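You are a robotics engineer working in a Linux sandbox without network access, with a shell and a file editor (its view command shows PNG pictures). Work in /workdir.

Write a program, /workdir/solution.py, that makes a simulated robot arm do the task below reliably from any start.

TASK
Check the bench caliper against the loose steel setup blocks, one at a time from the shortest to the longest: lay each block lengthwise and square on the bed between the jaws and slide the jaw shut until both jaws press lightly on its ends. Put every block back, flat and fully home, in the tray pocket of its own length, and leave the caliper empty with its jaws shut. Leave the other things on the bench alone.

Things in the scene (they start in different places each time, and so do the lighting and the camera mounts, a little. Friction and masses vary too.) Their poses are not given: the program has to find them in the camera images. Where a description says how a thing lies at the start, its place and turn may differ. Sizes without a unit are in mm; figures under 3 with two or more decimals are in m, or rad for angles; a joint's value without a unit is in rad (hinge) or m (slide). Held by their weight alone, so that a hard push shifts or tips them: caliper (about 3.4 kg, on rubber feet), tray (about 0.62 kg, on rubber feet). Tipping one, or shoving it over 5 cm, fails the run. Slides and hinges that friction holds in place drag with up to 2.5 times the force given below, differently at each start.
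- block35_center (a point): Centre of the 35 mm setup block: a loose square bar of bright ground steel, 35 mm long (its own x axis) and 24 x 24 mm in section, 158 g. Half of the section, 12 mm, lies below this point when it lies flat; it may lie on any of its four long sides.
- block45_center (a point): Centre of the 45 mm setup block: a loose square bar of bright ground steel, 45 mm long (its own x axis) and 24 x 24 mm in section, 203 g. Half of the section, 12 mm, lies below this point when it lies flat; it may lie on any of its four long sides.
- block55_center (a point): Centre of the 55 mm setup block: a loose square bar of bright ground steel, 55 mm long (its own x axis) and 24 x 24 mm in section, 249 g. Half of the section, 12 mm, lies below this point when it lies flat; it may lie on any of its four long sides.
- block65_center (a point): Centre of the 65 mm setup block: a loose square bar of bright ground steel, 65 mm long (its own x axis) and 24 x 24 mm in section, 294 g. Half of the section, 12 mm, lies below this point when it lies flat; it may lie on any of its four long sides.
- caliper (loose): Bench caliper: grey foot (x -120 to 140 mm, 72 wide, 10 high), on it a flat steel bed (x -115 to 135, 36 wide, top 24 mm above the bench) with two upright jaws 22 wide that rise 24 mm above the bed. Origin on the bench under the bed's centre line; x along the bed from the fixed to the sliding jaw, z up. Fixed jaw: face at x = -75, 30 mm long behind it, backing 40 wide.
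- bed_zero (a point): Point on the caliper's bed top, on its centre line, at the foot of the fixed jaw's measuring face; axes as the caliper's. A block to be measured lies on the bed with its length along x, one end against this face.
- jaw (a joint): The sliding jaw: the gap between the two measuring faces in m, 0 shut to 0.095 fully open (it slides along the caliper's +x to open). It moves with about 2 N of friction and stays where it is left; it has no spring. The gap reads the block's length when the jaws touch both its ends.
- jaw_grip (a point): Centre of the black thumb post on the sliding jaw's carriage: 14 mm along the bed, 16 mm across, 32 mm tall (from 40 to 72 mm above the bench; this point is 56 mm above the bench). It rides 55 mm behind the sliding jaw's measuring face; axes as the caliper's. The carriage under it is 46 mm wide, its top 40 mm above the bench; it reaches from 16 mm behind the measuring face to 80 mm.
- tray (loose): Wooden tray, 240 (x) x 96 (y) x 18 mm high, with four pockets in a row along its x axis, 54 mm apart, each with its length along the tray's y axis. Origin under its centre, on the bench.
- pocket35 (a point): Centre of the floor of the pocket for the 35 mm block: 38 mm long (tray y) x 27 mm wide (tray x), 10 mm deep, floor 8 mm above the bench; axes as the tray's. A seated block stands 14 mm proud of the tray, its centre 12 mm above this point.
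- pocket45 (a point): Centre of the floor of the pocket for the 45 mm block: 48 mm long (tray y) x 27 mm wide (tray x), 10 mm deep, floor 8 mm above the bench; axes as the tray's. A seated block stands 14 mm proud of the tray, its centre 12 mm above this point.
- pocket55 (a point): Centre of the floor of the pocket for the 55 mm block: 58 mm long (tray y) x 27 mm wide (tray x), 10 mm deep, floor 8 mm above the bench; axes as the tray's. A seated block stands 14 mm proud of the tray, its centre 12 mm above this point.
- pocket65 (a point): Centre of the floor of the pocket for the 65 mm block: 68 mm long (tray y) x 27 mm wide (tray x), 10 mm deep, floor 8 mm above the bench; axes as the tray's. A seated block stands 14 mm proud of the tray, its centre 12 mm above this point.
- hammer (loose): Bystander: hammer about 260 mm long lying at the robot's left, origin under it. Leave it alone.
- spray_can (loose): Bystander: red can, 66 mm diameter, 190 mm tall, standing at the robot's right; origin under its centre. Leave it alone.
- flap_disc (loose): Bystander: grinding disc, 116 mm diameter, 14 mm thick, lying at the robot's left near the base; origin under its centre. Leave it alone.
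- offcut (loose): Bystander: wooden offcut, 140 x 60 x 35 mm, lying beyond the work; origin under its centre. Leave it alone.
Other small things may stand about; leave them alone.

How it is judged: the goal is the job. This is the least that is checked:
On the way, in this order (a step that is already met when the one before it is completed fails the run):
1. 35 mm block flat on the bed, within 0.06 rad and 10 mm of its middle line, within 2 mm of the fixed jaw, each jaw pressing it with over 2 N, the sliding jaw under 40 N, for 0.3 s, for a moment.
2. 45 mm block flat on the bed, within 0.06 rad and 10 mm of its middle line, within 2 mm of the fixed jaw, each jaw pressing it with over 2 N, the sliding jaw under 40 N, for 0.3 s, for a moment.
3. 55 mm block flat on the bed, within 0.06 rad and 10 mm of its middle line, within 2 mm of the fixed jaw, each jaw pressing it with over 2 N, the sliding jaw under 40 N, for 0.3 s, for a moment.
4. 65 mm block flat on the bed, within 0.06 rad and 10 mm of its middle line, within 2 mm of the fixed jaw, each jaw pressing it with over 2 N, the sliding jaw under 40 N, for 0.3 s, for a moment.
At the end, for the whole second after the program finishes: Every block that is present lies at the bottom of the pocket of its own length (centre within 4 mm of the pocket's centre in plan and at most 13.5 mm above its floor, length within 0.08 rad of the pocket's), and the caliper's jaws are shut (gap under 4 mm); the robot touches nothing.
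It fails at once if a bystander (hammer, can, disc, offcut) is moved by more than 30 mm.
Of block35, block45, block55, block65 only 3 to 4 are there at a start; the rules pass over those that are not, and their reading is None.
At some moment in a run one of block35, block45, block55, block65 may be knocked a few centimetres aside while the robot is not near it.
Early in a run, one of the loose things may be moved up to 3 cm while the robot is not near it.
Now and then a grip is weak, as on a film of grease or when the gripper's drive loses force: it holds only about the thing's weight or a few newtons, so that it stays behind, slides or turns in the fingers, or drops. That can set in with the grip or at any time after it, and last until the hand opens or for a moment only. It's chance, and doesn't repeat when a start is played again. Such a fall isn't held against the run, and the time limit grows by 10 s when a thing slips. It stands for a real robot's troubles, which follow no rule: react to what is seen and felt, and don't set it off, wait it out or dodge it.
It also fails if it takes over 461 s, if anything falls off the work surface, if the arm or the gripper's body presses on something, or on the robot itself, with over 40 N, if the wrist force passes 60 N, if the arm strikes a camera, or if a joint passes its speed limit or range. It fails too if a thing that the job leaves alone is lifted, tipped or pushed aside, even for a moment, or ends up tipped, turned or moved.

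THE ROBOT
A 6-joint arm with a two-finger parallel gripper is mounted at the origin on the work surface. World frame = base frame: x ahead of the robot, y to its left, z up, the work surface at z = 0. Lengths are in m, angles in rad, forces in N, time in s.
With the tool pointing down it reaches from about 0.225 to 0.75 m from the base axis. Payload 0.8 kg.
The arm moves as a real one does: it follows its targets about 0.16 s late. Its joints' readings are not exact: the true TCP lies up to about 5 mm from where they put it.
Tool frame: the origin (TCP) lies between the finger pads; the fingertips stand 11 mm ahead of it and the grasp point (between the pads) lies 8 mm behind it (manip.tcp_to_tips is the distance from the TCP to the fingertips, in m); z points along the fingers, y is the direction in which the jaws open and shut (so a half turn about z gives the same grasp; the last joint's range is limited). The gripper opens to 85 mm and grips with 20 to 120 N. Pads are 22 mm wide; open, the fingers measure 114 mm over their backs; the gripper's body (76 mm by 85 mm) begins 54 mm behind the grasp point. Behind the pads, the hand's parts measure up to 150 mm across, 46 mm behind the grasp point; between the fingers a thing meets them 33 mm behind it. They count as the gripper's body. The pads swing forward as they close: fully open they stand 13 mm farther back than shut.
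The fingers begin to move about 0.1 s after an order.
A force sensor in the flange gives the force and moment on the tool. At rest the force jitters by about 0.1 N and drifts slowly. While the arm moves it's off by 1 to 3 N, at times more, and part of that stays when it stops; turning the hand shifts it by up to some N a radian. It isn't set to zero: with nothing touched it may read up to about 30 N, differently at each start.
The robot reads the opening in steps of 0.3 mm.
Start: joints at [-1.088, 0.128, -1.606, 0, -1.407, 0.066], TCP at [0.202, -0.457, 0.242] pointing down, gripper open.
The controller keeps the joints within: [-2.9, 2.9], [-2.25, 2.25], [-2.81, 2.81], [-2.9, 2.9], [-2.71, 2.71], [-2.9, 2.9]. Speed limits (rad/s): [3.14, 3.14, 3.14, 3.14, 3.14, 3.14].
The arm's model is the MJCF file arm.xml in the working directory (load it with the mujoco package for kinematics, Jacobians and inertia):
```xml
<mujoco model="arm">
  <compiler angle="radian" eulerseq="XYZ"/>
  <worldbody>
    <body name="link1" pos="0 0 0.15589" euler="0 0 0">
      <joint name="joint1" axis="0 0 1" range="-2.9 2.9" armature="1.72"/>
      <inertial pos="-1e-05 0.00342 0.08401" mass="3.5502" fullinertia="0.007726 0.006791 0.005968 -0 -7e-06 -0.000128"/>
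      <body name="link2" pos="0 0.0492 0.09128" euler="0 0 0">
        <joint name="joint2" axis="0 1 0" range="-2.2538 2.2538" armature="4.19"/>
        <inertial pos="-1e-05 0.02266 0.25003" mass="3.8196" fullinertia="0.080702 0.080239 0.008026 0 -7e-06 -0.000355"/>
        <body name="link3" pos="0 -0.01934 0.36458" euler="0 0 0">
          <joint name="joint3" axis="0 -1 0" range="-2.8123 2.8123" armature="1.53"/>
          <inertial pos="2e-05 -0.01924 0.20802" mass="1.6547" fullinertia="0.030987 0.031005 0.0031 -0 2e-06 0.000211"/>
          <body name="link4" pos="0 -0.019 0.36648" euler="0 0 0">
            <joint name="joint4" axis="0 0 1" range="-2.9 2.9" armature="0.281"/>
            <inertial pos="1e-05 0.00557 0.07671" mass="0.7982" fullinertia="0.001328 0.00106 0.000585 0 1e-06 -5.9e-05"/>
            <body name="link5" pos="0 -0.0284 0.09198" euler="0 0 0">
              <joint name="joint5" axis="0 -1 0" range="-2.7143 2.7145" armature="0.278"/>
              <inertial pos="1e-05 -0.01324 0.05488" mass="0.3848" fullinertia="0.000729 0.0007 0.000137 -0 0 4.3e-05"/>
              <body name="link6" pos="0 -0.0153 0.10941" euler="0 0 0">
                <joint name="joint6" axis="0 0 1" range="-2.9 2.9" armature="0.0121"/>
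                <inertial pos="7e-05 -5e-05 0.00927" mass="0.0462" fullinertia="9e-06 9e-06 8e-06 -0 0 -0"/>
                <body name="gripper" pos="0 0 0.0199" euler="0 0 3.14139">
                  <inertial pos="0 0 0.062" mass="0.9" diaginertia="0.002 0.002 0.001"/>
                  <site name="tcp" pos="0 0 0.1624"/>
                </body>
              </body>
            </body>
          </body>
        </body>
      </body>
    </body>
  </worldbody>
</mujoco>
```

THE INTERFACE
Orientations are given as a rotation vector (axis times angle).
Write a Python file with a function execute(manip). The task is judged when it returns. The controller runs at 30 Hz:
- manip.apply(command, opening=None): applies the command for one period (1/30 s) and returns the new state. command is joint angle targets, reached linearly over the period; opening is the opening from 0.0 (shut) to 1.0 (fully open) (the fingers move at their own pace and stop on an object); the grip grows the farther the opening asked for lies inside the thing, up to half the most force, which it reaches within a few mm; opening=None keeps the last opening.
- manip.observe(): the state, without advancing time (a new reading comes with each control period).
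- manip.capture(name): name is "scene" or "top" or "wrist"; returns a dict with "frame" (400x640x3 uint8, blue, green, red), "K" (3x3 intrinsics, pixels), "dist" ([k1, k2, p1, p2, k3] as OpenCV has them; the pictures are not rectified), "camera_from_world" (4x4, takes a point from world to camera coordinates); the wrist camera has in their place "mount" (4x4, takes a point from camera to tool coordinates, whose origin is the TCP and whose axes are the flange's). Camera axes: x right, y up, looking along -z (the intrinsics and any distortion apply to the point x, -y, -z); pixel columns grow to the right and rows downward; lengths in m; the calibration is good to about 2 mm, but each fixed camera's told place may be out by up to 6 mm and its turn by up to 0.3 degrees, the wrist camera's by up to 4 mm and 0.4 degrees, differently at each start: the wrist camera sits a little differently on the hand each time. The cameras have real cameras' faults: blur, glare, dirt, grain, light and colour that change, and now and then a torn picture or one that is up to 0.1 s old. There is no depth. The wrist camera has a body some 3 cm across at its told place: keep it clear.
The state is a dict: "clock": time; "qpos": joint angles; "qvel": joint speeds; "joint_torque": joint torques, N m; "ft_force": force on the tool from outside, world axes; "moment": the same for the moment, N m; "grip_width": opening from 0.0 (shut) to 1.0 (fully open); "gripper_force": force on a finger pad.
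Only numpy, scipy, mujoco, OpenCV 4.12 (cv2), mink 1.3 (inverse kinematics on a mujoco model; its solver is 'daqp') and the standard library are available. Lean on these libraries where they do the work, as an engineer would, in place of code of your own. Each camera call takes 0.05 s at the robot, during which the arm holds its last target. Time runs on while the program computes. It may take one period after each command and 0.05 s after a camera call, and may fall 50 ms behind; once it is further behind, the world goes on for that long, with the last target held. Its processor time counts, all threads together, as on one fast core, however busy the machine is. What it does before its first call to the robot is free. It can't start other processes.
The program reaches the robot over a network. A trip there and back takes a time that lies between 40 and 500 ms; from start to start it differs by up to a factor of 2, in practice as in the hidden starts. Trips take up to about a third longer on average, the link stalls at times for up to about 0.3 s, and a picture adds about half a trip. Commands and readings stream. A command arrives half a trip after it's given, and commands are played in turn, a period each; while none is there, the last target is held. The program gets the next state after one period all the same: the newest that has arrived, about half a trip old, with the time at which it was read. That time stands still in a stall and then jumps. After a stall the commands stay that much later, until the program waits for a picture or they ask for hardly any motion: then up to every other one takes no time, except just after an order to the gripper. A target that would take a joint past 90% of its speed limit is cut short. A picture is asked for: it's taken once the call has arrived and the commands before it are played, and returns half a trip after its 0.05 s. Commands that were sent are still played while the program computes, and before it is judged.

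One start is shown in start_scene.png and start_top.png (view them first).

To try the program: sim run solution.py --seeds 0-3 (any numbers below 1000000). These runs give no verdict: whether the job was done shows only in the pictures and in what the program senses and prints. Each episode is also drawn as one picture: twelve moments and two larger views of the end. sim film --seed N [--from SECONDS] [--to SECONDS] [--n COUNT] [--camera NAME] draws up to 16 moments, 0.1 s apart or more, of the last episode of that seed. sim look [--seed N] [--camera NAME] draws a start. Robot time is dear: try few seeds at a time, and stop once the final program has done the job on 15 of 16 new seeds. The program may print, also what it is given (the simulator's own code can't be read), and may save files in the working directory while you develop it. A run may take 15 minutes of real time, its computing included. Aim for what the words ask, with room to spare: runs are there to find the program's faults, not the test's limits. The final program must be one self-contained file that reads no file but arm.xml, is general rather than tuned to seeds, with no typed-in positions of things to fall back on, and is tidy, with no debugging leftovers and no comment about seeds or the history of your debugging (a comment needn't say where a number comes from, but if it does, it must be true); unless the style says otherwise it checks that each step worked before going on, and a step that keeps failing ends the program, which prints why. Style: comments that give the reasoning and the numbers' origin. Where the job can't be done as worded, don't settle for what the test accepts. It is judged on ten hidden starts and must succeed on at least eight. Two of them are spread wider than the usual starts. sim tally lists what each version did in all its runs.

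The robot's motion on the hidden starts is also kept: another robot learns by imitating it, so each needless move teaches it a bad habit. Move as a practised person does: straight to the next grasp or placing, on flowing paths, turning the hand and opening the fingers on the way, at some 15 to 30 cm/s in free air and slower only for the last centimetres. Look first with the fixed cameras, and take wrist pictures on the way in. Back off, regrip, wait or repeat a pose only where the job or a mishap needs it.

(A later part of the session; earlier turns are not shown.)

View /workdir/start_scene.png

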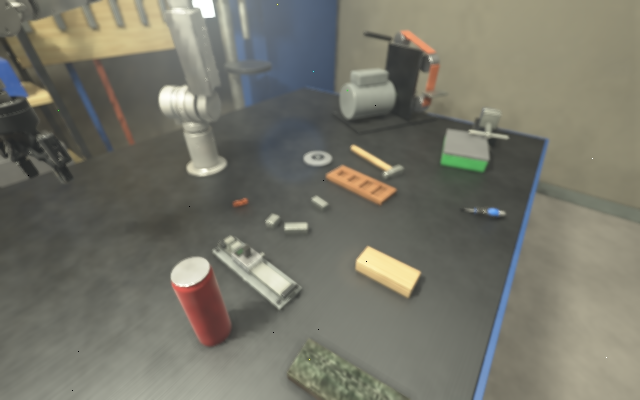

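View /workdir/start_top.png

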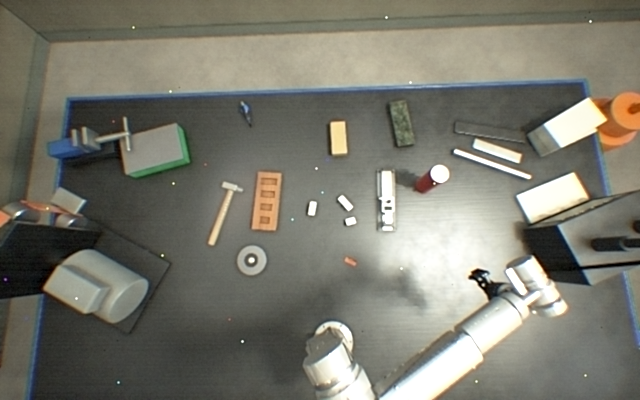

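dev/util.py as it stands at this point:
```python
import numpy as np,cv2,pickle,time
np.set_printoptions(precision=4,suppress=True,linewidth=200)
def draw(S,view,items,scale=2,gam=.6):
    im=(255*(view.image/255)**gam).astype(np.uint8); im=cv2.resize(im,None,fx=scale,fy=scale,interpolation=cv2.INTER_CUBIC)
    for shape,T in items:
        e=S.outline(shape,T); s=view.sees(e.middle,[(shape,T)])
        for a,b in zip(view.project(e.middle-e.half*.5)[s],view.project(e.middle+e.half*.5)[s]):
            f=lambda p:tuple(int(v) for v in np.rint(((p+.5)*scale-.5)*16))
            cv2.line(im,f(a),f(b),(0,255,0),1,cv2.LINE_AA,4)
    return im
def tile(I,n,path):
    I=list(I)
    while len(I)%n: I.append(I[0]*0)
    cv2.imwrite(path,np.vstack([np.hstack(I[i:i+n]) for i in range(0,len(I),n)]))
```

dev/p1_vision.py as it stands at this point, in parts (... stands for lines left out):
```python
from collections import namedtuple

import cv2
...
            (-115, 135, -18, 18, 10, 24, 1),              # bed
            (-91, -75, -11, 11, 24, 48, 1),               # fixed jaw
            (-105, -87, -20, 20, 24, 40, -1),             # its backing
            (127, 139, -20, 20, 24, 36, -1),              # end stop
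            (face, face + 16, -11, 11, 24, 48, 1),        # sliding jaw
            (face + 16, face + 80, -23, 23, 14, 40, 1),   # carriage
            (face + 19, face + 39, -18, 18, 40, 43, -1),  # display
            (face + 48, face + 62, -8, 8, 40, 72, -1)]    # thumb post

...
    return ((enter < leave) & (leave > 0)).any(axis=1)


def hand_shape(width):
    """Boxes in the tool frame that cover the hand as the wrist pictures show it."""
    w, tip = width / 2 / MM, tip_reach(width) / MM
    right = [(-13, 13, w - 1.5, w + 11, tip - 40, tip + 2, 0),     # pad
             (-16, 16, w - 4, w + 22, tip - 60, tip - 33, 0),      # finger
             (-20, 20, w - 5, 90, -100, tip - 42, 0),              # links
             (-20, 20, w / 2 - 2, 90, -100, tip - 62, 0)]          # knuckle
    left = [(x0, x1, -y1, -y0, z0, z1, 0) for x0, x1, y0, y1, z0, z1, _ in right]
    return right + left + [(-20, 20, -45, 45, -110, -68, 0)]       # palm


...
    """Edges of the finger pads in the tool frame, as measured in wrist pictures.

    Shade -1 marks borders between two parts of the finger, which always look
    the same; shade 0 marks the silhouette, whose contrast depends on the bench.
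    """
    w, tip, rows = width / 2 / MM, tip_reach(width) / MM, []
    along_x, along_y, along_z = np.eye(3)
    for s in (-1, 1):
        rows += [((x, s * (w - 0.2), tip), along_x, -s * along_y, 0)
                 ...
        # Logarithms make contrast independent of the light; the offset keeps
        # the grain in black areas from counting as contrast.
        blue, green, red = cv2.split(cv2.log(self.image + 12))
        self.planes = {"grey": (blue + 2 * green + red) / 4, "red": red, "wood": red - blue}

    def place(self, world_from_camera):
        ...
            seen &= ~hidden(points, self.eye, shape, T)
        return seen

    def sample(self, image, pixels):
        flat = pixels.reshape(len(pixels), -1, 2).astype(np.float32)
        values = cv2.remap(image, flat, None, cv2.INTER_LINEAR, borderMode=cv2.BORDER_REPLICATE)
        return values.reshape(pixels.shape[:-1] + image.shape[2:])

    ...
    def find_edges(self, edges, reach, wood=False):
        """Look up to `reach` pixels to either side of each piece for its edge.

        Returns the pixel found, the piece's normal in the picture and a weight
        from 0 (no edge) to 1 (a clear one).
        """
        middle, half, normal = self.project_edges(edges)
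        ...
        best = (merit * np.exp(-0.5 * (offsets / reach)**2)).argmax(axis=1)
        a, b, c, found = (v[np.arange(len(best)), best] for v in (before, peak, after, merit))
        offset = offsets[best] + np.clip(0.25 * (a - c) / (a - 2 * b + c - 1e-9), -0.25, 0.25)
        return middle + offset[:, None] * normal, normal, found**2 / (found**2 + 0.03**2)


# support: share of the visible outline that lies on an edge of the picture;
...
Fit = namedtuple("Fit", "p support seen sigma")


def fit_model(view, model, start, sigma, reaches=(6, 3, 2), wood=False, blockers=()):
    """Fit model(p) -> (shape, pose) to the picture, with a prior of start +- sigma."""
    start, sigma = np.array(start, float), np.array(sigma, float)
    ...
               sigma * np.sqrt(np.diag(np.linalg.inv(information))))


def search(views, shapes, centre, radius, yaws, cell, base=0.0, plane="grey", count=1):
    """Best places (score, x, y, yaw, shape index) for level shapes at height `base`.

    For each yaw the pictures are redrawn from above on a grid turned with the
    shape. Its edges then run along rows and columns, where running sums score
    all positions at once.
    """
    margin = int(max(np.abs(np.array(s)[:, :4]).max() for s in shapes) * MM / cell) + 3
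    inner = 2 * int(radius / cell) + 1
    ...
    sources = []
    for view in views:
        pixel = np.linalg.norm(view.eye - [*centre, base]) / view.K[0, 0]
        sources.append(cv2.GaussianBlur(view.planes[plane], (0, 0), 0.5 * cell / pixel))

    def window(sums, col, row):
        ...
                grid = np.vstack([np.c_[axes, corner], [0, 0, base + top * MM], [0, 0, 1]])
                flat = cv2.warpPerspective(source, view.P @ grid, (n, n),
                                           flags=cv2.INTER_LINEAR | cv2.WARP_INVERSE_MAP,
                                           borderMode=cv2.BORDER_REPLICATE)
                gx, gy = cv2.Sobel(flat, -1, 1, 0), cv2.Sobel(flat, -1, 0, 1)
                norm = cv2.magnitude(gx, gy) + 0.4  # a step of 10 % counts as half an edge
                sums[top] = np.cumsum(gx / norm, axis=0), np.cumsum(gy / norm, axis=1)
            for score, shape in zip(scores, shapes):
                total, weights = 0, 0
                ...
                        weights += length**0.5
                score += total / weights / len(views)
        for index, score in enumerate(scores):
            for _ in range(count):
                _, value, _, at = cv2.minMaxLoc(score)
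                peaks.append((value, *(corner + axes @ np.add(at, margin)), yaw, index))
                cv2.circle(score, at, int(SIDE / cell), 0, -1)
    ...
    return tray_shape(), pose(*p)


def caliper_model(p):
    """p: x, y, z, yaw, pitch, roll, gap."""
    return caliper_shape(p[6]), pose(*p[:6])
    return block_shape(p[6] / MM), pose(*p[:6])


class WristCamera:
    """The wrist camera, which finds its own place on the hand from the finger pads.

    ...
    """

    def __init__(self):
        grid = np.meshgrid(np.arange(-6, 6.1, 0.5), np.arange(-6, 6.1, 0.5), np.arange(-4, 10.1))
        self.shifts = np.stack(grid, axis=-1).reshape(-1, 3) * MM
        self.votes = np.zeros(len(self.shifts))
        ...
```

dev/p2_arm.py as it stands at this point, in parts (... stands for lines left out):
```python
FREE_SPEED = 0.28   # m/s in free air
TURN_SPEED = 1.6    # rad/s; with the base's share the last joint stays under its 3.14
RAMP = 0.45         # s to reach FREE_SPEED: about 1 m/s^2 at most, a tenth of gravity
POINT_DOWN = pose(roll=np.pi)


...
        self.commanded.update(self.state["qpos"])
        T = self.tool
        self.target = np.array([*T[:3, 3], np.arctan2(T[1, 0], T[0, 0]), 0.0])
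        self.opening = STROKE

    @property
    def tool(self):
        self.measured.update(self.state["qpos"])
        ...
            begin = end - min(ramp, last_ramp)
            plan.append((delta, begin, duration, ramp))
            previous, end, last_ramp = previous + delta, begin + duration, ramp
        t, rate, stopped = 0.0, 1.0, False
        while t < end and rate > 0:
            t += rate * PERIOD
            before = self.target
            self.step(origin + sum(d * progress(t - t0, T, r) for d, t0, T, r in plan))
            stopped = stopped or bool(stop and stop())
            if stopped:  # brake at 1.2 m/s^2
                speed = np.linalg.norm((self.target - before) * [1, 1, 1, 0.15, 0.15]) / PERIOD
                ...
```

```bash
cd /workdir; python - <<'E'
s=open('dev/p1_vision.py').read()
def rep(a,b):
    global s
    assert s.count(a)==1,(a,s.count(a)); s=s.replace(a,b)
def between(a,b,new):
    global s
    i=s.index(a); j=s.index(b,i); s=s[:i]+new+s[j:]
rep("(127, 139, -20, 20, 24, 36, -1),","(127, 138, -19, 19, 24, 36, -1),")
rep("(face + 19, face + 39, -18, 18, 40, 43, -1),","(face + 20, face + 40, -18, 18, 40, 42, -1),")
between("    right = [(-13","    left =",'''    right = [(-12, 12, w + 0.2, w + 13, tip - 40, tip - 1, 0),     # pad
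             (-15, 15, w + 2, w + 22, tip - 60, tip - 37, 0),      # finger
             (-20, 20, w + 1, 90, -100, tip - 50, 0),              # links
             (-20, 20, w / 2 + 1, 90, -100, tip - 72, 0)]          # knuckle
''')
rep("(-20, 20, -45, 45, -110, -68, 0)]","(-20, 20, -45, 45, -110, -70, 0)]")
rep('''contrast depends on the bench.
    """
    w, tip, rows = width / 2 / MM, tip_reach(width) / MM, []''','''contrast depends on the bench.
    The tips are put 3 mm short, which makes seen heights agree with felt ones.
    """
    w, tip, rows = width / 2 / MM, tip_reach(width) / MM - 3, []''')
rep("np.arange(-4, 10.1))","np.arange(-7, 7.1))")
rep('''    def sample(self''','''    def masked(self, plane, blur):
        """A blurred colour plane, NaN wherever a blocker is in the way."""
        mask = np.zeros(self.image.shape[:2], np.uint8)
        for shape, T in self.blockers:
            for box in shape:
                corners = np.stack(np.meshgrid(box[0:2], box[2:4], box[4:6]), -1).reshape(-1, 3)
                pixels = np.clip(self.project(transform(T, corners * MM)), -1e4, 1e4)
                cv2.fillConvexPoly(mask, cv2.convexHull(pixels.astype(np.int32)), 1)
        return np.where(mask, np.nan, cv2.GaussianBlur(self.planes[plane], (0, 0), blur))

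    def redness(self, points):
        """Log of red over blue at the points: about 0 on steel and bench, 0.5 to 1 on wood."""
        return self.sample(self.planes["wood"], self.project(points))

    def sample(self''')
rep('''picture and a weight
        from 0 (no edge) to 1 (a clear one).''','''picture, a weight
        from 0 (no edge) to 1 (a clear one), and whether glare whites the piece out.''')
rep('''        return middle + offset[:, None] * normal, normal, found**2 / (found**2 + 0.03**2)
''','''        weight = found**2 / (found**2 + 0.03**2)
        blind = (colour[..., 1].min(axis=1) > 215) & (weight < 0.6)
        return middle + offset[:, None] * normal, normal, weight, blind
''')
between("def fit_model","def search",'''def fit_model(views, model, start, sigma, reaches=(6, 3, 2), wood=False, blockers=()):
    """Fit model(p) -> (shape, pose) to the pictures, with a prior of start +- sigma."""
    start, sigma = np.array(start, float), np.array(sigma, float)
    layout, T = model(start)
    first = outline(layout, T)
    usable = []
    for view in views:
        seen = view.sees(first.middle, [(layout, T), *blockers])
        # A wooden wall facing the camera looks like the top: the edge that shows is its foot.
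        facing = ((view.eye - first.middle) * first.outward).sum(axis=1) > 0
        sink = np.outer(wood & facing & (first.shade > 0), [0, 0, TRAY_TOP - MM])
        if seen.sum() >= 4:
            usable.append((view, seen, sink))
    if not usable:
        return Fit(start, 0.0, 0.0, sigma)

    def edges_at(u):  # u: the parameters' distance from the start, in sigmas
        return outline(*model(start + u * sigma), layout)

    u, unit = np.zeros(len(start)), np.eye(len(start))
    nudges = np.array([edges_at(0.01 * e).middle for e in unit]) - first.middle
    for reach in reaches:
        edges, rows = edges_at(u), []
        for view, seen, sink in usable:
            pieces = Edges(*(part[seen] for part in edges._replace(middle=edges.middle - sink)))
            found, normal, weight, blind = view.find_edges(pieces, reach, wood)
            here = view.project(pieces.middle)
            motion = (view.project(pieces.middle + nudges[:, seen]) - here) / 0.01
            J = np.einsum("ni,kni->nk", normal, motion)
            rows.append((J, ((found - here) * normal).sum(axis=1) + J @ u, weight, blind))
        J, target, weight, blind = map(np.concatenate, zip(*rows))
        for scale in np.geomspace(reach, reach / 4, 5):  # pixels; drops false edges step by step
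            w = weight / (1 + ((target - J @ u) / scale)**2)**2 / 0.5**2
            information = J.T @ (w[:, None] * J) + unit
            u = np.linalg.solve(information, J.T @ (w * target))
    agreement = (weight * np.exp(-0.5 * (target - J @ u)**2))[~blind]
    return Fit(start + u * sigma, agreement.sum() / max(len(agreement), 4),
               len(agreement) / len(first.middle) / len(views),
               sigma * np.sqrt(np.diag(np.linalg.inv(information))))


''')
rep('''plane="grey", count=1):''','''plane="grey", count=1,
           avoid=()):''')
rep('''    all positions at once.
''','''    all positions at once. Places inside the outlines in `avoid` are passed over.
''')
rep("cv2.GaussianBlur(view.planes[plane], (0, 0), 0.5 * cell / pixel))","view.masked(plane, 0.5 * cell / pixel))")
rep("""                                           borderMode=cv2.BORDER_REPLICATE)""","""                                           borderValue=np.nan)""")
rep("""                sums[top] = np.cumsum(gx / norm, axis=0), np.cumsum(gy / norm, axis=1)""","""                sums[top] = (np.cumsum(cv2.patchNaNs(gx / norm), axis=0),
                             np.cumsum(cv2.patchNaNs(gy / norm), axis=1))""")
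rep("""            for _ in range(count):
""","""            for polygon in avoid:
                cells = (polygon - corner) @ axes / cell**2 - margin
                cv2.fillConvexPoly(score, np.rint(cells).astype(np.int32), 0)
            for _ in range(count):
""")
rep('''class WristCamera''','''def upright_model(p):
    """A block that stands on its end; p as for block_model."""
    return block_shape(SIDE / MM, p[6] / MM), pose(*p[:6])


class WristCamera''')
rep('''def hand_shape''','''def footprint(shape, T, margin=0.0):
    """Corners in plan of the shape's first box."""
    x0, x1, y0, y1 = np.array(shape[0][:4]) * MM + margin * np.array([-1, 1, -1, 1])
    return transform(T, [[x0, y0, 0], [x1, y0, 0], [x1, y1, 0], [x0, y1, 0]])[:, :2]


def clearance(points, things):
    """Least distance from the points to the things' boxes; negative inside one."""
    least = np.inf
    for shape, T in things:
        local, boxes = transform(np.linalg.inv(T), points)[:, None], np.array(shape) * MM
        outside = np.maximum(boxes[:, 0:6:2] - local, local - boxes[:, 1:6:2])
        least = min(least, outside.max(axis=2).min())
    return least


def hand_shape''')
rep('''def caliper_model''','''def offcut_model(p):
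    """p: x, y, z, yaw."""
    return [(-70, 70, -30, 30, 0, 35, 1)], pose(*p)


def caliper_model''')
open('dev/p1_vision.py','w').write(s)

s=open('dev/p2_arm.py').read()
rep('''        self.opening = STROKE
''','''        self.opening = STROKE
        self.delay = 0.7  # s from a command to its report; the worst case until measured
''')
rep('''        t, rate, stopped = 0.0, 1.0, False
''','''        t, rate, stopped, trail = 0.0, 1.0, False, []
''')
between("            stopped = stopped or","    def wait",'''            speed = np.linalg.norm((self.target - before)[:3]) / PERIOD
            trail.append(self.commanded.q)
            if speed > 0.8 * FREE_SPEED and t > 1.0:  # how many commands back is the report?
                apart = np.linalg.norm(trail[::-1] - self.state["qpos"], axis=1)
                self.delay += 0.3 * (apart.argmin() * PERIOD - self.delay)
            stopped = stopped or bool(stop and stop())
            if stopped:  # brake at 1.2 m/s^2, a turn counting at 0.15 m radius
                turn = 0.15 * np.abs(self.target - before)[3:].max() / PERIOD
                rate *= 1 - 1.2 * PERIOD / max(speed, turn, 1e-9)
        return not stopped

''')
s+='''
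    def settle(self, stop=None):
        """Wait until the hand is reported at its target, or must be held back by something."""
        self.wait(self.delay + 0.3, lambda: self.lag() < 0.6 * MM or bool(stop and stop()))

    def grip(self, size):
        """Close on a thing of this size and tell whether it is held firmly."""
        self.opening = size - 0.004  # a few mm inside gives the full 60 N
        self.wait(self.delay + 0.8, lambda: self.state["gripper_force"] > 30 or self.empty())
        return self.state["gripper_force"] > 15 and abs(self.width - size) < 0.003

    def empty(self):
        """With a thing between them the fingers stop at least 2 mm short of their order."""
        return self.width < self.opening + 0.8 * MM

    def release(self, opening):
        start, self.opening = self.width, opening
        self.wait(self.delay + 0.8, lambda: self.width > min(start + 0.004, opening - MM))

    def feel(self, goal, direction, speed, slow, force, zero, beyond):
        """Go to a contact expected at `goal` and lean on it with at least `force`.

        The arm gives way by only about 8 N per mm, and news of the contact comes
        late. So the last `slow` metres are covered at 3.5 mm per delay, and past
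        the goal the hand only advances as far as the missing force calls for.
        Returns how far past the goal the hand stands, or None without a contact
        within `beyond` metres. `zero` is the sensor's reading in free air.
        """
        def felt():
            return (zero - self.force) @ direction

        def enough():
            return felt() > force

        ahead = np.r_[direction, 0, 0]
        creep = min(0.010, 0.0035 / self.delay)
        distance = (goal - self.target) @ ahead
        legs = [(goal - distance * ahead, speed), (goal - min(slow, distance) * ahead, speed),
                (goal + force / STIFFNESS * ahead, creep)]
        # While the arm moves fast the sensor is off by a few N, hence the margin.
        self.move(*legs, stop=lambda: felt() > force + 4)
        while True:
            self.wait(self.delay, enough)
            past = (self.tool[:3, 3] - goal[:3]) @ direction
            if enough():
                excess = (self.target - goal) @ ahead - past - force / STIFFNESS
                if excess > 1.5 * MM:  # met early: take back what was ordered too far
                    self.move((self.target - (excess - MM) * ahead, speed))
                return past
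            if past > beyond:
                return None
            self.move((self.target + min((force + 3 - felt()) / STIFFNESS, 0.0025) * ahead, 0.02))
'''
rep('''POINT_DOWN =''','''STIFFNESS = 6000    # N/m by which the hand gives way, as measured against bed and jaw
POINT_DOWN =''')
open('dev/p2_arm.py','w').write(s)
E
cat > dev/p3_bench.py <<'E'


# ---------------------------------------------------------------------------
# What is known about the things on the bench
# ---------------------------------------------------------------------------
class Mishap(Exception):
    """A step did not work, but may if it is tried again."""


FRONT = np.array([0.49, 0.0])    # middle of the arm's reach (0.225 to 0.75 m), straight ahead
GAPS = np.arange(0, MAX_GAP + 0.002, 0.004)
HALF_TURN = np.arange(-np.pi / 2, np.pi / 2, np.pi / 24)
TILT = 0.007                     # rad by which joint and mount errors tilt the seen bench
FIXED = 1e-5                     # prior of a parameter that a fit must not change


def merit(fit):
    """Ranks fits: an outline of which little is visible proves less."""
    return fit.support * min(1.0, 0.6 + 0.5 * fit.seen)


class Bench:
    """Poses of caliper, tray, blocks and offcut, in the frame the joint readings give.

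    That frame is up to 5 mm off, but by nearly the same amount over a short
    move, so a thing seen by the wrist camera just before is met accurately.
    """

    def __init__(self, top, scene):
        self.fixed = [top, scene]
        self.blocks = {}       # size -> block_model parameters
        self.upright = set()   # blocks that came to stand on end
        self.doubtful = set()  # blocks that the first pictures did not prove
        yaws = np.arange(-np.pi / 2, np.pi / 2, 0.07)
        _, x, y, yaw, _ = search(self.fixed, [tray_shape()[:1]], FRONT, 0.42, yaws, 0.006,
                                 plane="wood")[0]
        self.tray = np.array([x, y, 0, yaw, 0, 0])
        self.tray = self.tray_from_above(top).p
        taken = [footprint(*tray_model(self.tray), 0.025)]
        _, x, y, yaw, _ = search(self.fixed, [offcut_model([])[0]], FRONT + [0.2, 0], 0.3,
                                 HALF_TURN, 0.005, plane="red", avoid=taken)[0]
        self.offcut = np.array([x, y, 0, yaw])
        # The hammer's handle is a long bright bar too: the wrist camera will decide.
        self.caliper_guesses = search(self.fixed, [caliper_shape(0)[:2]], FRONT, 0.4, yaws, 0.005,
                                      plane="blue", count=5, avoid=taken)
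        _, x, y, yaw, _ = self.caliper_guesses[0]
        self.caliper = np.array([x, y, 0, yaw, 0, 0, MAX_GAP / 2])

    @property
    def level(self):
        """Height at which the bench is seen between caliper and tray."""
        return (self.caliper[2] + self.tray[2]) / 2

    @property
    def gap(self):
        return self.caliper[6]

    def block(self, size):
        return (upright_model if size in self.upright else block_model)(self.blocks[size])

    def furniture(self):
        return [caliper_model(self.caliper), tray_model(self.tray), offcut_model(self.offcut)]

    def obstacles(self, size):
        return self.furniture() + [self.block(s) for s in self.blocks if s != size]

    def on_caliper(self, x, z):
        """World point above the bed's centre line, x from the fixed measuring face."""
        return transform(pose(*self.caliper[:6]), [FIXED_FACE + x, 0, z])

    def seat(self, size):
        """Block parameters of a block that is fully home."""
        centre = transform(pose(*self.tray), [POCKET_X[size], 0, POCKET_FLOOR + SIDE / 2])
        return np.r_[centre, self.tray[3] + np.pi / 2, 0, 0, size * MM]

    def on_bed(self, size):
        """Whether a block lies between the jaws well enough for them to square it up."""
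        p = self.blocks[size]
        x, y, z = transform(np.linalg.inv(pose(*self.caliper[:6])), p[:3])
        return (size not in self.upright and 0 < x - FIXED_FACE < self.gap and abs(y) < 0.004
                and abs(z - BED_TOP - SIDE / 2) < 0.005 and np.abs(p[4:6]).max() < 0.12
                and abs(wrap(p[3] - self.caliper[3], np.pi)) < 0.07)

    def in_pocket(self, size):
        error = self.blocks[size] - self.seat(size)
        # A block caught on the rim lies 5 mm too high at its centre, or more.
        return (size not in self.upright and np.hypot(*error[:2]) < 0.004 and error[2] < 0.0035
                and abs(wrap(error[3], np.pi)) < 0.1 and np.abs(error[4:6]).max() < 0.12)

    def tray_from_above(self, top):
        _, x, y, yaw, _ = search([top], [tray_shape()[:1]], self.tray[:2], 0.03,
                                 self.tray[3] + np.linspace(-0.09, 0.09, 7), 0.003, plane="wood")[0]
        return max((fit_model([top], tray_model, [x, y, 0, yaw + flip, 0, 0],
                              [0.005, 0.005, FIXED, 0.03, FIXED, FIXED], (2, 2), wood=True)
                    for flip in (0, np.pi)), key=merit)

    def see_tray(self, view, seated=()):
        """Update the tray from a wrist picture; it may have been moved by 3 cm."""
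        _, x, y, yaw, _ = search([view], [tray_shape()], self.tray[:2], 0.045,
                                 self.tray[3] + np.linspace(-0.2, 0.2, 11), 0.0025,
                                 self.tray[2], "red")[0]
        # Seated blocks are drawn oversize, to cover the rims of their pockets too.
        full = [([(-s / 2 - 4, s / 2 + 4, -16, 16, -12, 13, 0)], pose(*self.seat(s)[:6]))
                for s in seated]
        starts = [self.tray] + [[x, y, self.tray[2], yaw + flip, 0, 0] for flip in (0, np.pi)]
        fit = max((fit_model([view], tray_model, [*start[:4], 0, 0],
                             [0.005, 0.005, 0.003, 0.03, TILT, TILT], wood=True, blockers=full)
                   for start in starts), key=merit)
        good = fit.support > 0.5 and fit.seen > 0.2
        if good:
            self.tray = fit.p
        return good

    def fit_caliper(self, view, start, gap_known, blockers=()):
        gaps = [start[6]]
        if not gap_known:
            gaps.append(GAPS[search([view], [caliper_shape(g)[5:] for g in GAPS], start[:2], 0.002,
                                    [start[3]], 0.002, start[2])[0][4]])
        sigma = [0.003, 0.003, 0.003, 0.02, TILT, TILT, FIXED if gap_known else 0.006]
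        return max((fit_model([view], caliper_model, [*start[:4], 0, 0, gap], sigma,
                              blockers=blockers) for gap in gaps), key=merit)

    def search_caliper(self, view, near, gap_known):
        """Where the caliper stands within 4.5 cm and 0.15 rad of `near`."""
        shape = caliper_shape(near[6])[:None if gap_known else 5]
        _, x, y, yaw, _ = search([view], [shape], near[:2], 0.045,
                                 near[3] + np.linspace(-0.15, 0.15, 11), 0.0025, near[2])[0]
        return np.array([x, y, near[2], yaw, 0, 0, near[6]])

    def see_caliper(self, view, gap_known, blockers=(), guesses=None):
        """Update the caliper from a wrist picture.

        From above the bed the hand hides the fixed jaw. The carriage then places
        the caliper lengthwise, which takes a gap known from before.
        """
        guesses = [self.caliper] if guesses is None else guesses
        starts = [self.caliper] + [self.search_caliper(view, g, gap_known) for g in guesses]
        fit = max((self.fit_caliper(view, s, gap_known, blockers) for s in starts), key=merit)
        good = fit.support > 0.5 and fit.seen > 0.15  # other things scored up to 0.36 in trials
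        if good:
            self.caliper = fit.p
        return good

    def is_steel(self, view, p):
        """Steel is as grey as the bench, whose colour the picture's median gives."""
        points = transform(pose(*p[:6]), [[x, 0, SIDE / 2] for x in (-0.007, 0, 0.007)])
        grey = np.median(view.planes["wood"][:240:8, ::8])
        return abs(np.median(view.redness(points)) - grey) < 0.3

    def survey(self, wrist):
        """Settle the caliper and name the blocks, given a wrist picture from high up."""
        guesses = []
        for _, x, y, yaw, _ in self.caliper_guesses:
            if all(np.hypot(x - g[0], y - g[1]) > 0.04 for g in guesses):
                guesses += [np.array([x, y, 0, yaw + flip, 0, 0, self.gap]) for flip in (0, np.pi)]
        if not self.see_caliper(wrist, False, guesses=guesses):
            return False
        self.tray[2] = self.offcut[2] = self.caliper[2]
        self.see_tray(wrist)

        # Glare blinds each camera in another place, so all three propose blocks.
        taken = [footprint(*thing, 0.008) for thing in self.furniture()]
        places = []  # per place on the bench: {camera: fit}
        for camera, view in enumerate([wrist, *self.fixed]):
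            z = SIDE / 2 + (0 if camera else self.level)
            for _, x, y, yaw, i in search([view], [block_shape(s) for s in SIZES], FRONT, 0.29,
                                          HALF_TURN, 0.0025, z, count=10, avoid=taken):
                fit = fit_model([view], block_model, [x, y, z, yaw, 0, 0, SIZES[i] * MM],
                                [0.004, 0.004, FIXED, 0.1, FIXED, FIXED, 0.008], (3, 2, 2))
                if not (0.225 < np.hypot(x, y) < 0.77 and self.is_steel(view, fit.p)):
                    continue
                # The fixed cameras' errors add up to some 15 mm on the bench.
                same = [place for place in places if camera not in place and
                        np.hypot(*(next(iter(place.values())).p - fit.p)[:2]) < 0.022]
                if same:
                    same[0][camera] = fit
                else:
                    places.append({camera: fit})
        self.places = places
        return self.name_blocks(wrist, places)

    def name_blocks(self, wrist, places):
        """Give each length to the place that the three cameras' evidence suits best."""
        evidence = np.zeros((len(places), len(SIZES)))
        # Per camera: its weight, and how well it measures a length (m).
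        trust = ((1.0, 0.002), (0.7, 0.004), (0.4, 0.008))
        for row, place in zip(evidence, places):
            for camera, fit in place.items():
                weight, spread = trust[camera]
                miss = (np.array(SIZES) * MM - fit.p[6]) / np.hypot(spread, fit.sigma[6])
                row += weight * np.clip(2 * merit(fit) - 1, 0, 1) * np.exp(-0.5 * miss**2)
        self.evidence = evidence
        self.blocks, self.doubtful = {}, set()
        for row, column in zip(*linear_sum_assignment(evidence, maximize=True)):
            if evidence[row, column] > 0.45:
                size = SIZES[column]
                x, y, _, yaw = next(iter(places[row].values())).p[:4]
                self.blocks[size] = np.array([x, y, self.level + SIDE / 2, yaw, 0, 0, size * MM])
                if evidence[row, column] < 1.0:
                    self.doubtful.add(size)
        return len(self.blocks) >= 3

    def fit_block(self, view, start, blockers=()):
        """Fit a block that lies flat; a wrong length or colour voids the fit."""
        fit = fit_model([view], block_model, start, [0.003, 0.003, 0.001, 0.1, FIXED, FIXED, 0.004],
                        blockers=blockers)
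        right = abs(fit.p[6] - start[6]) < 0.003 and self.is_steel(view, fit.p)
        fit = fit_model([view], block_model, [*fit.p[:6], start[6]],
                        [0.003, 0.003, 0.001, 0.1, FIXED, FIXED, FIXED], (3, 2), blockers=blockers)
        return fit if right and fit.sigma[:2].max() < 0.002 else fit._replace(support=0.0)

    def see_block(self, view, size, radius):
        """Update a block that lies flat at its known height within `radius` of its place."""
        p = self.blocks[size]
        starts = [[x, y, p[2], yaw, 0, 0, size * MM] for _, x, y, yaw, _ in
                  search([view], [block_shape(size)], p[:2], radius, HALF_TURN, 0.0015, p[2],
                         count=3 if radius > SIDE else 1)]
        fits = [self.fit_block(view, start) for start in [[*p[:4], 0, 0, p[6]], *starts]]
        fits = [f for f in fits if merit(f) > 0.6 and clearance([f.p[:3]], self.furniture()) > -MM]
        if fits:
            self.blocks[size] = max(fits, key=merit).p
            self.doubtful.discard(size)
        return bool(fits)

    def see_offcut(self, view):
        _, x, y, yaw, _ = search([view], [offcut_model([])[0]], self.offcut[:2], 0.04,
                                 self.offcut[3] + np.linspace(-0.15, 0.15, 7), 0.002,
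                                 self.level, "red")[0]
        fit = fit_model([view], offcut_model, [x, y, self.level, yaw], [0.004, 0.004, 0.001, 0.04])
        if fit.support > 0.6 and fit.seen > 0.15:
            self.offcut = fit.p

    def find_fallen(self, views, size, near, radius):
        """Look for a block that may lie on anything, lean or stand on end.

        The last view proposes places; with two views the fit also gets the
        height and the tilt right.
        """
        view, furniture, found = views[-1], self.furniture(), []
        others = [footprint(*self.block(s)) for s in self.blocks if s != size]
        rests = [(block_model, SIDE / 2 + z) for z in (0, POCKET_FLOOR, 0.016, BED_TOP, 0.044)]
        rests += [(upright_model, size * MM / 2 + z) for z in (0, POCKET_FLOOR, 0.021)]
        for model, height in rests:
            z = self.level + height
            shape = model([0] * 6 + [size * MM])[0]
            tilt = 0.2 if model is block_model else TILT
            for _, x, y, yaw, _ in search([view], [shape], near, radius, HALF_TURN, 0.002, z,
                                          count=4, avoid=others):
                fit = fit_model(views, model, [x, y, z, yaw, 0, 0, size * MM],
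                                [0.005, 0.005, 0.005, 0.1, tilt, tilt, FIXED], (8, 4, 2, 2))
                if (merit(fit) > 0.65 and self.is_steel(view, fit.p)
                        and fit.p[2] > self.level + 0.006
                        and clearance([fit.p[:3]], furniture) > -MM):
                    # A small square is more easily matched by chance.
                    found.append((merit(fit) - 0.1 * (model is upright_model), fit.p, model))
        if found:
            _, self.blocks[size], model = max(found, key=lambda f: f[0])
            self.upright -= {size}
            if model is upright_model:
                self.upright.add(size)
        return bool(found)
E
sed -i 's|self.planes = {"grey": (blue + 2 \* green + red) / 4, "red": red, "wood": red - blue}|self.planes = {"grey": (blue + 2 * green + red) / 4, "red": red, "blue": blue,\n                       "wood": red - blue}|' dev/p1_vision.py
cat > dev/p4_job.py <<'E'


# ---------------------------------------------------------------------------
# The job
# ---------------------------------------------------------------------------
OPEN = 0.040         # finger opening around block and post: 8 mm to spare on each side
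CARRY = 0.108        # TCP height at which a carried block clears the 72 mm post by over 10 mm
HOVER = 0.080        # TCP height for the last look at bench or tray
SURVEY = 0.28        # TCP height from which the wrist camera takes in the whole work area
POST_TIPS = 0.054    # fingertip height on the post: 6 mm above the jaws, 18 mm of pad on it
LAY_CLEAR = 0.005    # a block is laid down this far from the fixed jaw
ROOM = 0.013         # the gap is opened this much wider than the next block
NEAR_SPEED = 0.15    # m/s for the last centimetres
SLIDE_SPEED = 0.08   # m/s with the post in hand
TOUCH = 4.0          # N that tell a landing from the sensor's error of 1 to 3 N
PRESS = 12.0         # N on the post: up to 5 for the slide, 2 for the block, 2 to press, 3 spare
ATTEMPTS = 7         # mishaps allowed per block
DOWN = np.array([0.0, 0.0, -1.0])

# target: the hand's; width: of the block between the pads; opening: for the way in;
# square: whether the block is held as bed and pocket need it.
Grasp = namedtuple("Grasp", "target width opening square")


def raised(target, z):
    return np.r_[target[:2], z, target[3:]]


def finger_points(opening):
    """Points on the open fingers, from the middle between the tips, z up (from the pictures)."""
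    sections = ((0, 0.011, 0.0075), (0.014, 0.011, 0.0145), (0.028, 0.011, 0.0145),
                (0.042, 0.02, 0.03))  # height, half width, thickness
    return np.array([(x * half, s * (opening / 2 + y * thick), z) for z, half, thick in sections
                     for x in (-1, 0, 1) for y in (0, 1) for s in (-1, 1)])


class Job:
    def __init__(self, manip):
        self.camera = WristCamera()
        self.manip, self.arm = manip, Arm(manip)
        self.bench = Bench(self.look_from("top"), self.look_from("scene"))
        self.measured, self.seated = set(), set()
        self.lost = set()      # blocks whose pose is unknown after a mishap
        self.clear_spots = []  # where the blocks lay at first: free of bystanders
        self.held = None       # pose of the carried block in the hand: x, y, z, yaw, pitch, roll
        self.astride = False   # the open fingers straddle the bed, and the gap is known

    # ---- looking and moving ----

    def look_from(self, name):
        shot = self.manip.capture(name)
        return View(shot, np.linalg.inv(shot["camera_from_world"]))

    def look(self):
        """Wrist picture with hand and fingers at rest, since a picture may be 0.1 s old."""
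        arm, empty = self.arm, self.held is None
        arm.settle()
        if empty:
            arm.wait(1.0, lambda: abs(arm.width - arm.opening) < MM)
        shot = self.manip.capture("wrist")
        arm.state = self.manip.observe()
        # Close to a thing its edges would be taken for the pads'.
        calibrate = empty and arm.target[2] > self.bench.level + HOVER - 0.01
        return self.camera.view(shot, arm.tool, arm.width if empty else SIDE, calibrate)

    def look_until(self, check, complaint):
        """A picture can be torn, so a second one gets its chance."""
        if not any(check(self.look()) for _ in range(2)):
            raise Mishap(complaint)

    def travel(self, goal):
        """Rise clear and swing over to `goal` in one curve, minding a carried block."""
        arm, bench = self.arm, self.bench
        path = np.linspace(arm.target[:3], goal[:3], 20)
        path[:, 2] = bench.level
        past_post = clearance(path, bench.furniture()[:1]) < 0.04
        safe = bench.level + (CARRY if past_post else HOVER)
        legs = [(goal, FREE_SPEED)]
        if arm.target[2] < safe - 0.01 and np.hypot(*(goal - arm.target)[:2]) > 0.005:
            lift = raised(arm.target, safe)
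            if self.astride and self.held is not None:  # don't scrape along the fixed jaw
                lift[:3] += 0.008 * pose(yaw=bench.caliper[3])[:3, 0]
            legs.insert(0, (lift, FREE_SPEED))
        self.astride = False
        if not arm.move(*legs, stop=None if self.held is None else arm.empty):
            raise Mishap("the block slipped out of the fingers")

    def hand_yaw(self, point, yaw):
        """Of the two equal grasps, the one with less turning from here and on to the caliper."""
        bearing = np.arctan2(point[1], point[0])
        right_edge = min(self.bench.tray[1], self.bench.caliper[1]) - 0.04

        def cost(option):
            # The last joint's angle is about bearing - yaw, and ends at 2.9. The camera,
            # 72 mm out, must not swing past the work toward the tall can on the right.
            return (abs(option - self.arm.target[3]) + abs(option - self.caliper_yaw)
                    + 100 * (abs(bearing - option) > 2.8)
                    + 10 * (point[1] + 0.072 * np.sin(option) < right_edge))
        return min(wrap(yaw, np.pi) + np.pi * np.arange(-1, 2), key=cost)

    @property
    def caliper_yaw(self):
        return wrap(self.bench.caliper[3], np.pi)

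    def at_post(self, gap):
        point = self.bench.on_caliper(gap + POST_BEHIND, POST_TIPS + tip_reach(POST_WIDTH))
        return np.r_[point, self.caliper_yaw, 0]

    def carrying_to(self, centre, yaw):
        """Hand target that brings the carried block's centre to `centre`."""
        return np.r_[centre - transform(pose(yaw=yaw), self.held[:3]), yaw, 0]

    def survey(self):
        """Take in the whole work area with the wrist camera on the way to it."""
        bench = self.bench
        self.arm.opening = OPEN
        middle = 0.6 * bench.caliper[:2] + 0.4 * bench.tray[:2]
        for shift in ([-0.03, 0], [0.03, 0.08], [-0.09, -0.08]):  # another place, another glare
            self.travel(np.r_[middle + shift, SURVEY, 0, 0])
            if bench.survey(self.look()):
                self.clear_spots = [p.copy() for p in bench.blocks.values()]
                return
        raise Mishap("the caliper and at least three blocks were not found")

    # ---- picking up ----

    def plan_grasp(self, size):
        """The most natural grasp that leaves the fingers 4 mm from everything else."""
        bench = self.bench
        p, obstacles = bench.blocks[size], bench.obstacles(size)
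        if size in bench.upright:
            # Taken at 45 degrees and put down at 45 the other way, it ends up lying.
            options = [(0, turn, 0, size * MM / 2 - 0.0175, OPEN, -np.pi / 4)
                       for turn in (0, np.pi / 2)]
        else:
            # A pocket swallows 10 mm, so for the tray the tips stay at the block's middle.
            deep = size not in self.measured and p[2] < bench.level + 0.015
            rises = (-0.005, 0, 0.004) if deep else (0.0005, 0.004)
            slack = size * MM / 2 - 0.012
            options = [(100 * abs(shift) + i + 2 * (opening < OPEN), 0, shift, rise, opening, 0)
                       for shift in np.linspace(-slack, slack, 5) for i, rise in enumerate(rises)
                       for opening in (OPEN, 0.031)]
            # Hemmed in at its sides, it is taken by its ends and moved into the open first.
            options += [(8 + i, np.pi / 2, 0, rise, size * MM + 0.012, 0)
                        for i, rise in enumerate(rises)]
        plans = []
        for cost, turn, shift, rise, opening, pitch in options:
            tips = transform(pose(*p[:6]), [shift, 0, 0]) + [0, 0, rise]
            yaw = self.hand_yaw(tips, p[3] + turn)
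            hand = pose(*tips, yaw, pitch)
            room = clearance(transform(hand, finger_points(opening)), obstacles)
            width = size * MM if opening > OPEN else SIDE
            target = np.r_[transform(hand, [0, 0, tip_reach(width)]), yaw, pitch]
            square = turn == 0 and pitch == 0 and abs(p[4]) < 0.1
            plans.append((cost + 3 * max(0, 0.0025 - room) / MM,
                          Grasp(target, width, opening, square)))
        return min(plans, key=lambda plan: plan[0])[1]

    def hover_over(self, size):
        target = self.plan_grasp(size).target
        near_post = clearance([target[:3]], self.bench.furniture()[:1]) < 0.03
        height = max(self.bench.level + (CARRY if near_post else HOVER), target[2] + 0.05)
        self.travel(np.r_[target[:2], height, target[3], 0])

    def find_again(self, size):
        """Find a lost block: a wide look where it was last known, then a close one."""
        bench = self.bench
        near, yaw = bench.blocks[size][:2].copy(), self.arm.target[3]
        # The camera looks at a spot some 3 cm ahead of the hand; the fingers hide what is behind.
        for back, aside, height, radius in ((0.04, 0, 0.15, 0.1), (0.04, 0.05, 0.22, 0.17),
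                                            (0.08, -0.05, SURVEY, 0.28)):
            self.travel(np.r_[near - pose(yaw=yaw)[:2, :2] @ [back, aside], height, yaw, 0])
            wide = self.look()
            if bench.find_fallen([wide], size, near, radius):
                self.hover_over(size)
                if bench.find_fallen([wide, self.look()], size, bench.blocks[size][:2], 0.015):
                    self.lost.discard(size)
                    return
            bench.blocks[size][:2] = near
            if size in bench.doubtful and len(bench.blocks) > 3:
                print(f"There is no {size} mm block after all.")
                del bench.blocks[size]
                return
        raise Mishap("the block is nowhere to be seen")

    def approach(self, size):
        """Come in above a block and see exactly where it lies; it may have been knocked aside."""
        bench = self.bench
        self.hover_over(size)

        def check(view):
            if np.hypot(*(bench.offcut[:2] - bench.blocks[size][:2])) < 0.17:
                bench.see_offcut(view)
            return bench.see_block(view, size, 0.07)
        self.lost.add(size)
        self.look_until(check, "the block is not where it was")
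        self.lost.discard(size)

    def pick(self, size):
        """Go down on a block that has just been seen, and grip it."""
        arm, bench = self.arm, self.bench
        grasp, zero = self.plan_grasp(size), arm.force

        def bumped():
            return arm.force[2] - zero[2] > 10
        arm.opening = grasp.opening
        above = raised(grasp.target, arm.target[2])
        self.lost.add(size)
        legs = [(above, FREE_SPEED), (grasp.target, NEAR_SPEED)]
        if not self.astride and clearance([bench.blocks[size][:3]], bench.obstacles(size)) < 0.025:
            # Among other things the last 20 mm are slow enough to stop on a bump.
            legs[1:] = [(raised(above, grasp.target[2] + 0.02), NEAR_SPEED),
                        (grasp.target, min(0.012, 0.004 / arm.delay))]
        if not arm.move(*legs, stop=bumped):
            arm.move((above, FREE_SPEED))
            raise Mishap("the fingers came down on something")
        if self.astride:
            self.check_opened(size)
        if not arm.grip(grasp.width):
            raise Mishap("the grip on the block did not take")
        in_hand = np.linalg.inv(pose(*arm.target)) @ pose(*bench.blocks[size][:6])
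        self.held = np.r_[in_hand[:3, 3] * [1, 0, 1], 0, 0, 0]  # the pads centre and square it
        if not grasp.square:
            self.set_aside(size)
            raise Mishap("the block lay awkwardly and was moved into the open")

    def see_held(self, view, size):
        """Measure the block's pose in the fingers; tells whether it has slid or turned."""
        if self.arm.empty():
            raise Mishap("the block slipped out of the fingers")
        hand = self.arm.tool @ POINT_DOWN

        def held_model(p):
            return block_shape(size), hand @ pose(*p)
        fit = fit_model([view], held_model, self.held, [0.001, 0.0004, 0.001, 0.005, 0.01, FIXED])
        slipped = fit.support < 0.75 or np.abs(fit.p - self.held)[:3].max() > 0.002
        if slipped:
            loose = max((fit_model([view], held_model, self.held + [0, 0, -sag, 0, pitch, 0],
                                   [0.003, 0.0004, 0.003, 0.005, 0.15, FIXED], (8, 4, 2))
                         for sag in (0, 0.006, 0.012) for pitch in (0, -0.3, 0.3, -0.7, 0.7)),
                        key=merit)
            fit = loose if loose.support > fit.support + 0.1 else fit
        if fit.support > 0.5:
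            self.held = fit.p
        shape, T = held_model(self.held)
        view.blockers.append(([np.add(shape[0], [-1, 1, -1, 1, -1, 1, 0])], T))
        return slipped

    # ---- putting down ----

    def lower(self, goal, slow):
        """Set the carried block down at `goal`; returns how much too high it landed."""
        past = self.arm.feel(goal, DOWN, NEAR_SPEED, slow, TOUCH, self.arm.force, 0.006)
        if past is None or self.arm.empty():
            raise Mishap("no landing was felt")
        print("land", past, self.arm.delay)
        return -past

    def let_go(self, size, opening=OPEN):
        """Open the fingers; the block is now where the hand had it."""
        if self.held is not None:
            hand = self.arm.tool @ POINT_DOWN
            self.bench.blocks[size][:6] = *transform(hand, self.held[:3]), self.arm.target[3], 0, 0
            self.bench.upright.discard(size)
            self.held = None
        self.arm.release(max(opening, min(self.arm.opening + 0.014, STROKE))
                         if self.arm.state["gripper_force"] > 1 else opening)

    def set_aside(self, size):
        """Put a badly held block down on a free spot, to take it afresh from there."""
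        arm, bench = self.arm, self.bench
        spot = max(self.clear_spots, key=lambda s: min(clearance([s[:3]], bench.obstacles(size)), 0.06)
                   - 0.03 * np.hypot(*s[:2]))
        yaw, pitch = arm.target[3], -arm.target[4]
        goal = np.r_[spot[:3] - transform(pose(yaw=yaw, pitch=pitch), self.held[:3]), yaw, pitch]
        self.travel(raised(goal, bench.level + CARRY))
        arm.settle()
        self.lower(goal, 0.008 + size * MM / 2 * max(abs(np.sin(self.held[4])), 0.3))
        self.let_go(size)

    def lay_on_bed(self, size):
        bench = self.bench

        def goal():
            centre = bench.on_caliper(LAY_CLEAR + size * MM / 2, BED_TOP + SIDE / 2)
            return self.carrying_to(centre, self.caliper_yaw)

        self.travel(raised(goal(), bench.caliper[2] + CARRY))
        slow = self.aim(size, lambda view: bench.see_caliper(view, gap_known=True), "caliper")
        # The jaws' tops are passed at speed: they are 5 mm or more to the side.
        if self.lower(goal(), 0.003 + slow) > 0.008:
            self.set_aside(size)
            raise Mishap("the block did not get down to the bed")
        self.let_go(size)
        bench.blocks[size][2] = bench.on_caliper(size * MM / 2, BED_TOP + SIDE / 2)[2]
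        self.look_until(lambda view: bench.see_block(view, size, 0.006) and bench.on_bed(size),
                        "the block does not lie square on the bed")
        self.lost.discard(size)
        self.astride = True

    def aim(self, size, see_target, name):
        """See the carried block and its target in one picture, so that their errors cancel.

        Returns how much earlier than usual the landing may come.
        """
        for _ in range(3):
            view = self.look()
            slipped = self.see_held(view, size)
            print("held", self.held, slipped)
            if abs(self.held[4]) > 0.12 or self.held[2] < -0.019:
                self.set_aside(size)
                raise Mishap("the block turned or slid in the fingers")
            if see_target(view):
                return 0.006 if slipped else 0.0
        self.set_aside(size)
        raise Mishap(f"the {name} was not recognised")

    def put_in_pocket(self, size):
        arm, bench = self.arm, self.bench

        def goal():
            seat = bench.seat(size)
            return self.carrying_to(seat[:3], self.hand_yaw(seat, seat[3]))

        self.travel(raised(goal(), bench.tray[2] + HOVER))
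        for _ in range(2):
            slow = self.aim(size, lambda view: bench.see_tray(view, self.seated), "tray")
            # Slow from 3 mm above the rim, which is 10 mm above the floor.
            if self.lower(goal(), 0.013 + slow) < 0.005:
                break
            print("The block met the pocket's rim; aiming again.")
            arm.move((raised(arm.target, arm.target[2] + 0.02), NEAR_SPEED))
        else:
            self.set_aside(size)
            raise Mishap("the block does not go into its pocket")
        self.let_go(size)
        self.look_until(lambda view: bench.see_block(view, size, 0.006) and bench.in_pocket(size),
                        "the block is not fully home")
        self.lost.discard(size)

    # ---- the caliper's jaw ----

    def take_post(self):
        """Grip the thumb post; returns the force sensor's reading from just before."""
        arm, bench = self.arm, self.bench
        if self.astride:  # the post passes between the open fingers, so there's no need to go over
            post = self.at_post(bench.gap)
            legs = [(raised(arm.target, post[2] + 0.002), FREE_SPEED), (post, FREE_SPEED)]
        else:
            self.travel(raised(self.at_post(bench.gap), bench.caliper[2] + CARRY))
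            self.see_gap()
            post = self.at_post(bench.gap)
            legs = [(raised(post, arm.target[2]), NEAR_SPEED), (post, NEAR_SPEED)]
        zero = arm.force
        if not arm.move(*legs, stop=lambda: np.linalg.norm(arm.force - zero) > 15):
            raise Mishap("the fingers met something on the way to the thumb post")
        self.astride = True
        if not arm.grip(POST_WIDTH):
            raise Mishap("the grip on the thumb post did not take")
        return zero

    def see_gap(self):
        bench = self.bench
        lying = [bench.block(s) for s in bench.blocks if bench.on_bed(s)]
        self.look_until(lambda view: bench.see_caliper(view, False, lying, [] if self.astride else None),
                        "the caliper was not recognised")

    def open_jaw(self, gap):
        """With the post in hand, slide the jaw to `gap` and let go."""
        arm = self.arm
        arm.move((self.at_post(gap), SLIDE_SPEED))
        arm.wait(0.1)  # the arm follows 0.16 s late, the fingers only 0.1 s
        arm.release(OPEN)
        self.bench.caliper[6] = gap

    def close_jaw(self, gap, force, zero):
        """With the post in hand, slide the jaw up against a stop expected at `gap`."""
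        inward = -pose(*self.bench.caliper[:6])[:3, 0]
        past = self.arm.feel(self.at_post(gap), inward, SLIDE_SPEED, 0.002, force, zero, 0.004)
        print("press", past, (zero - self.arm.force) @ inward)
        self.bench.caliper[6] = gap
        if past is None or abs(past) > 0.004:
            raise Mishap("the jaw did not stop where it should")
        return inward

    def measure(self, size):
        """Close the jaws on the block, then open them wide enough for the next one."""
        arm, bench = self.arm, self.bench
        zero = self.take_post()
        self.lost.add(size)
        inward = self.close_jaw(size * MM, PRESS, zero)
        # The 0.3 s asked for, with some to spare; the report's delay adds to it.
        if arm.wait(0.4, until=lambda: (zero - arm.force) @ inward < PRESS - 2.5):
            raise Mishap("the pressure on the block did not hold")
        print("held at", (zero - arm.force) @ inward, zero - arm.force)
        self.measured.add(size)
        bench.blocks[size][:4] = *bench.on_caliper(size * MM / 2, BED_TOP + SIDE / 2), bench.caliper[3]
        following = min((s for s in bench.blocks if s > size), default=size)
        self.open_jaw(following * MM + ROOM)
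        self.lost.discard(size)

    def check_opened(self, size):
        """With the fingers around the measured block, see that it is free and how wide the gap is."""
        self.see_gap()
        print("gap", self.bench.caliper)
        if self.bench.gap < size * MM + 0.003:
            raise Mishap("the jaw did not open")

    def shut_caliper(self):
        arm, bench = self.arm, self.bench
        self.close_jaw(0.0, PRESS - 3, self.take_post())
        arm.release(OPEN)
        self.travel(raised(arm.target, bench.caliper[2] + CARRY))
        self.see_gap()
        print("gap", self.bench.caliper)
        if bench.gap > 0.0025:
            raise Mishap("the jaws are not shut")

    # ---- the whole ----

    def advance(self, size):
        """Take a block through its next stage, from whatever state it is in."""
        bench = self.bench
        fresh = size in self.lost
        if fresh:
            self.find_again(size)
            if size not in bench.blocks:
                return
        if size in self.measured and bench.in_pocket(size):
            self.seated.add(size)
        elif size not in self.measured and bench.on_bed(size):
            self.measure(size)
        elif (bench.gap < size * MM + (0.003 if bench.on_bed(size) else ROOM - 0.004)
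              and (size not in self.measured or bench.on_bed(size))):
            self.take_post()
            self.open_jaw(size * MM + ROOM)
            self.travel(raised(self.arm.target, bench.caliper[2] + CARRY))
            self.see_gap()
            print("gap", self.bench.caliper)
            if bench.gap < size * MM + ROOM - 0.004:
                raise Mishap("the jaw did not open")
        else:
            if not fresh and not (self.astride and bench.on_bed(size)):
                self.approach(size)
            self.pick(size)
            if size in self.measured:
                self.put_in_pocket(size)
            else:
                self.lay_on_bed(size)

    def run(self):
        self.survey()
        print("survey", self.bench.caliper, self.bench.tray, self.camera.shift, self.bench.doubtful, np.sort(self.bench.evidence.max(1))[::-1][:6], sorted(self.bench.blocks))
        mishaps = Counter()
        while True:
            size = min(set(self.bench.blocks) - self.seated, default=None)
            try:
                if size is not None:
                    self.advance(size)
                else:
                    self.shut_caliper()
                    return
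            except Mishap as mishap:
                print(f"{size} mm block: {mishap}." if size else f"Caliper: {mishap}.")
                self.let_go(size)
                self.astride = False
                mishaps[size] += 1
                if mishaps[size] >= ATTEMPTS:
                    raise


def execute(manip):
    job = Job(manip)
    try:
        job.run()
        print(f"Checked and put away: {sorted(job.seated)} mm. The caliper is shut.")
    except Mishap as mishap:
        print(f"Giving up: {mishap}.")
        job.travel(raised(job.arm.target, max(job.arm.target[2], CARRY)))
E
sed -i 's/from collections import namedtuple/from collections import Counter, namedtuple/' dev/p1_vision.py
cat > dev/build.sh <<'E'
cd /workdir; cat dev/p1_vision.py dev/p2_arm.py dev/p3_bench.py dev/p4_job.py > dev/sol.py; cat dev/sol.py dev/rec.py > dev/run.py
E
sh dev/build.sh; cat > dev/t4.py <<'E'
# offline survey on recordings
import sys
from util import *
import sol as S
from sol import *
class Dummy:
    def observe(s): return dict(qpos=np.zeros(6))
A=Arm(Dummy())
def wv(cam,c,empty=True):
    A.state=c['state']; return cam.view(c,A.tool,A.width,empty)
if __name__=='__main__':
  for n in sys.argv[1:]:
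    caps=pickle.load(open(f'data/{n}.pkl','rb'))[0]
    t=time.process_time()
    b=Bench(*[View(c,np.linalg.inv(c['camera_from_world'])) for c in caps[:2]]); t1=time.process_time()
    print(n,'tray',b.tray[[0,1,3]],'off',b.offcut,'cal',np.array(b.caliper_guesses)[:3,:4].round(3).tolist())
    ok=b.survey(wv(WristCamera(),caps[7 if n[0]=='s' else 2])); print(' ',ok,b.caliper,b.tray,round(t1-t,2),round(time.process_time()-t1,2),sorted(b.blocks),b.doubtful)
    if hasattr(b,'places'):
      for i in np.argsort(-b.evidence.max(1))[:6]: print('    ',b.evidence[i].round(2),next(iter(b.places[i].values())).p[:2],{k:(round(float(f.p[6])*1000,1),round(float(f.support),2),round(float(f.seen),2)) for k,f in b.places[i].items()})
E
python dev/t4.py r0 r1 sv_8 sv_9 sv_10 sv_11 sv_12
```

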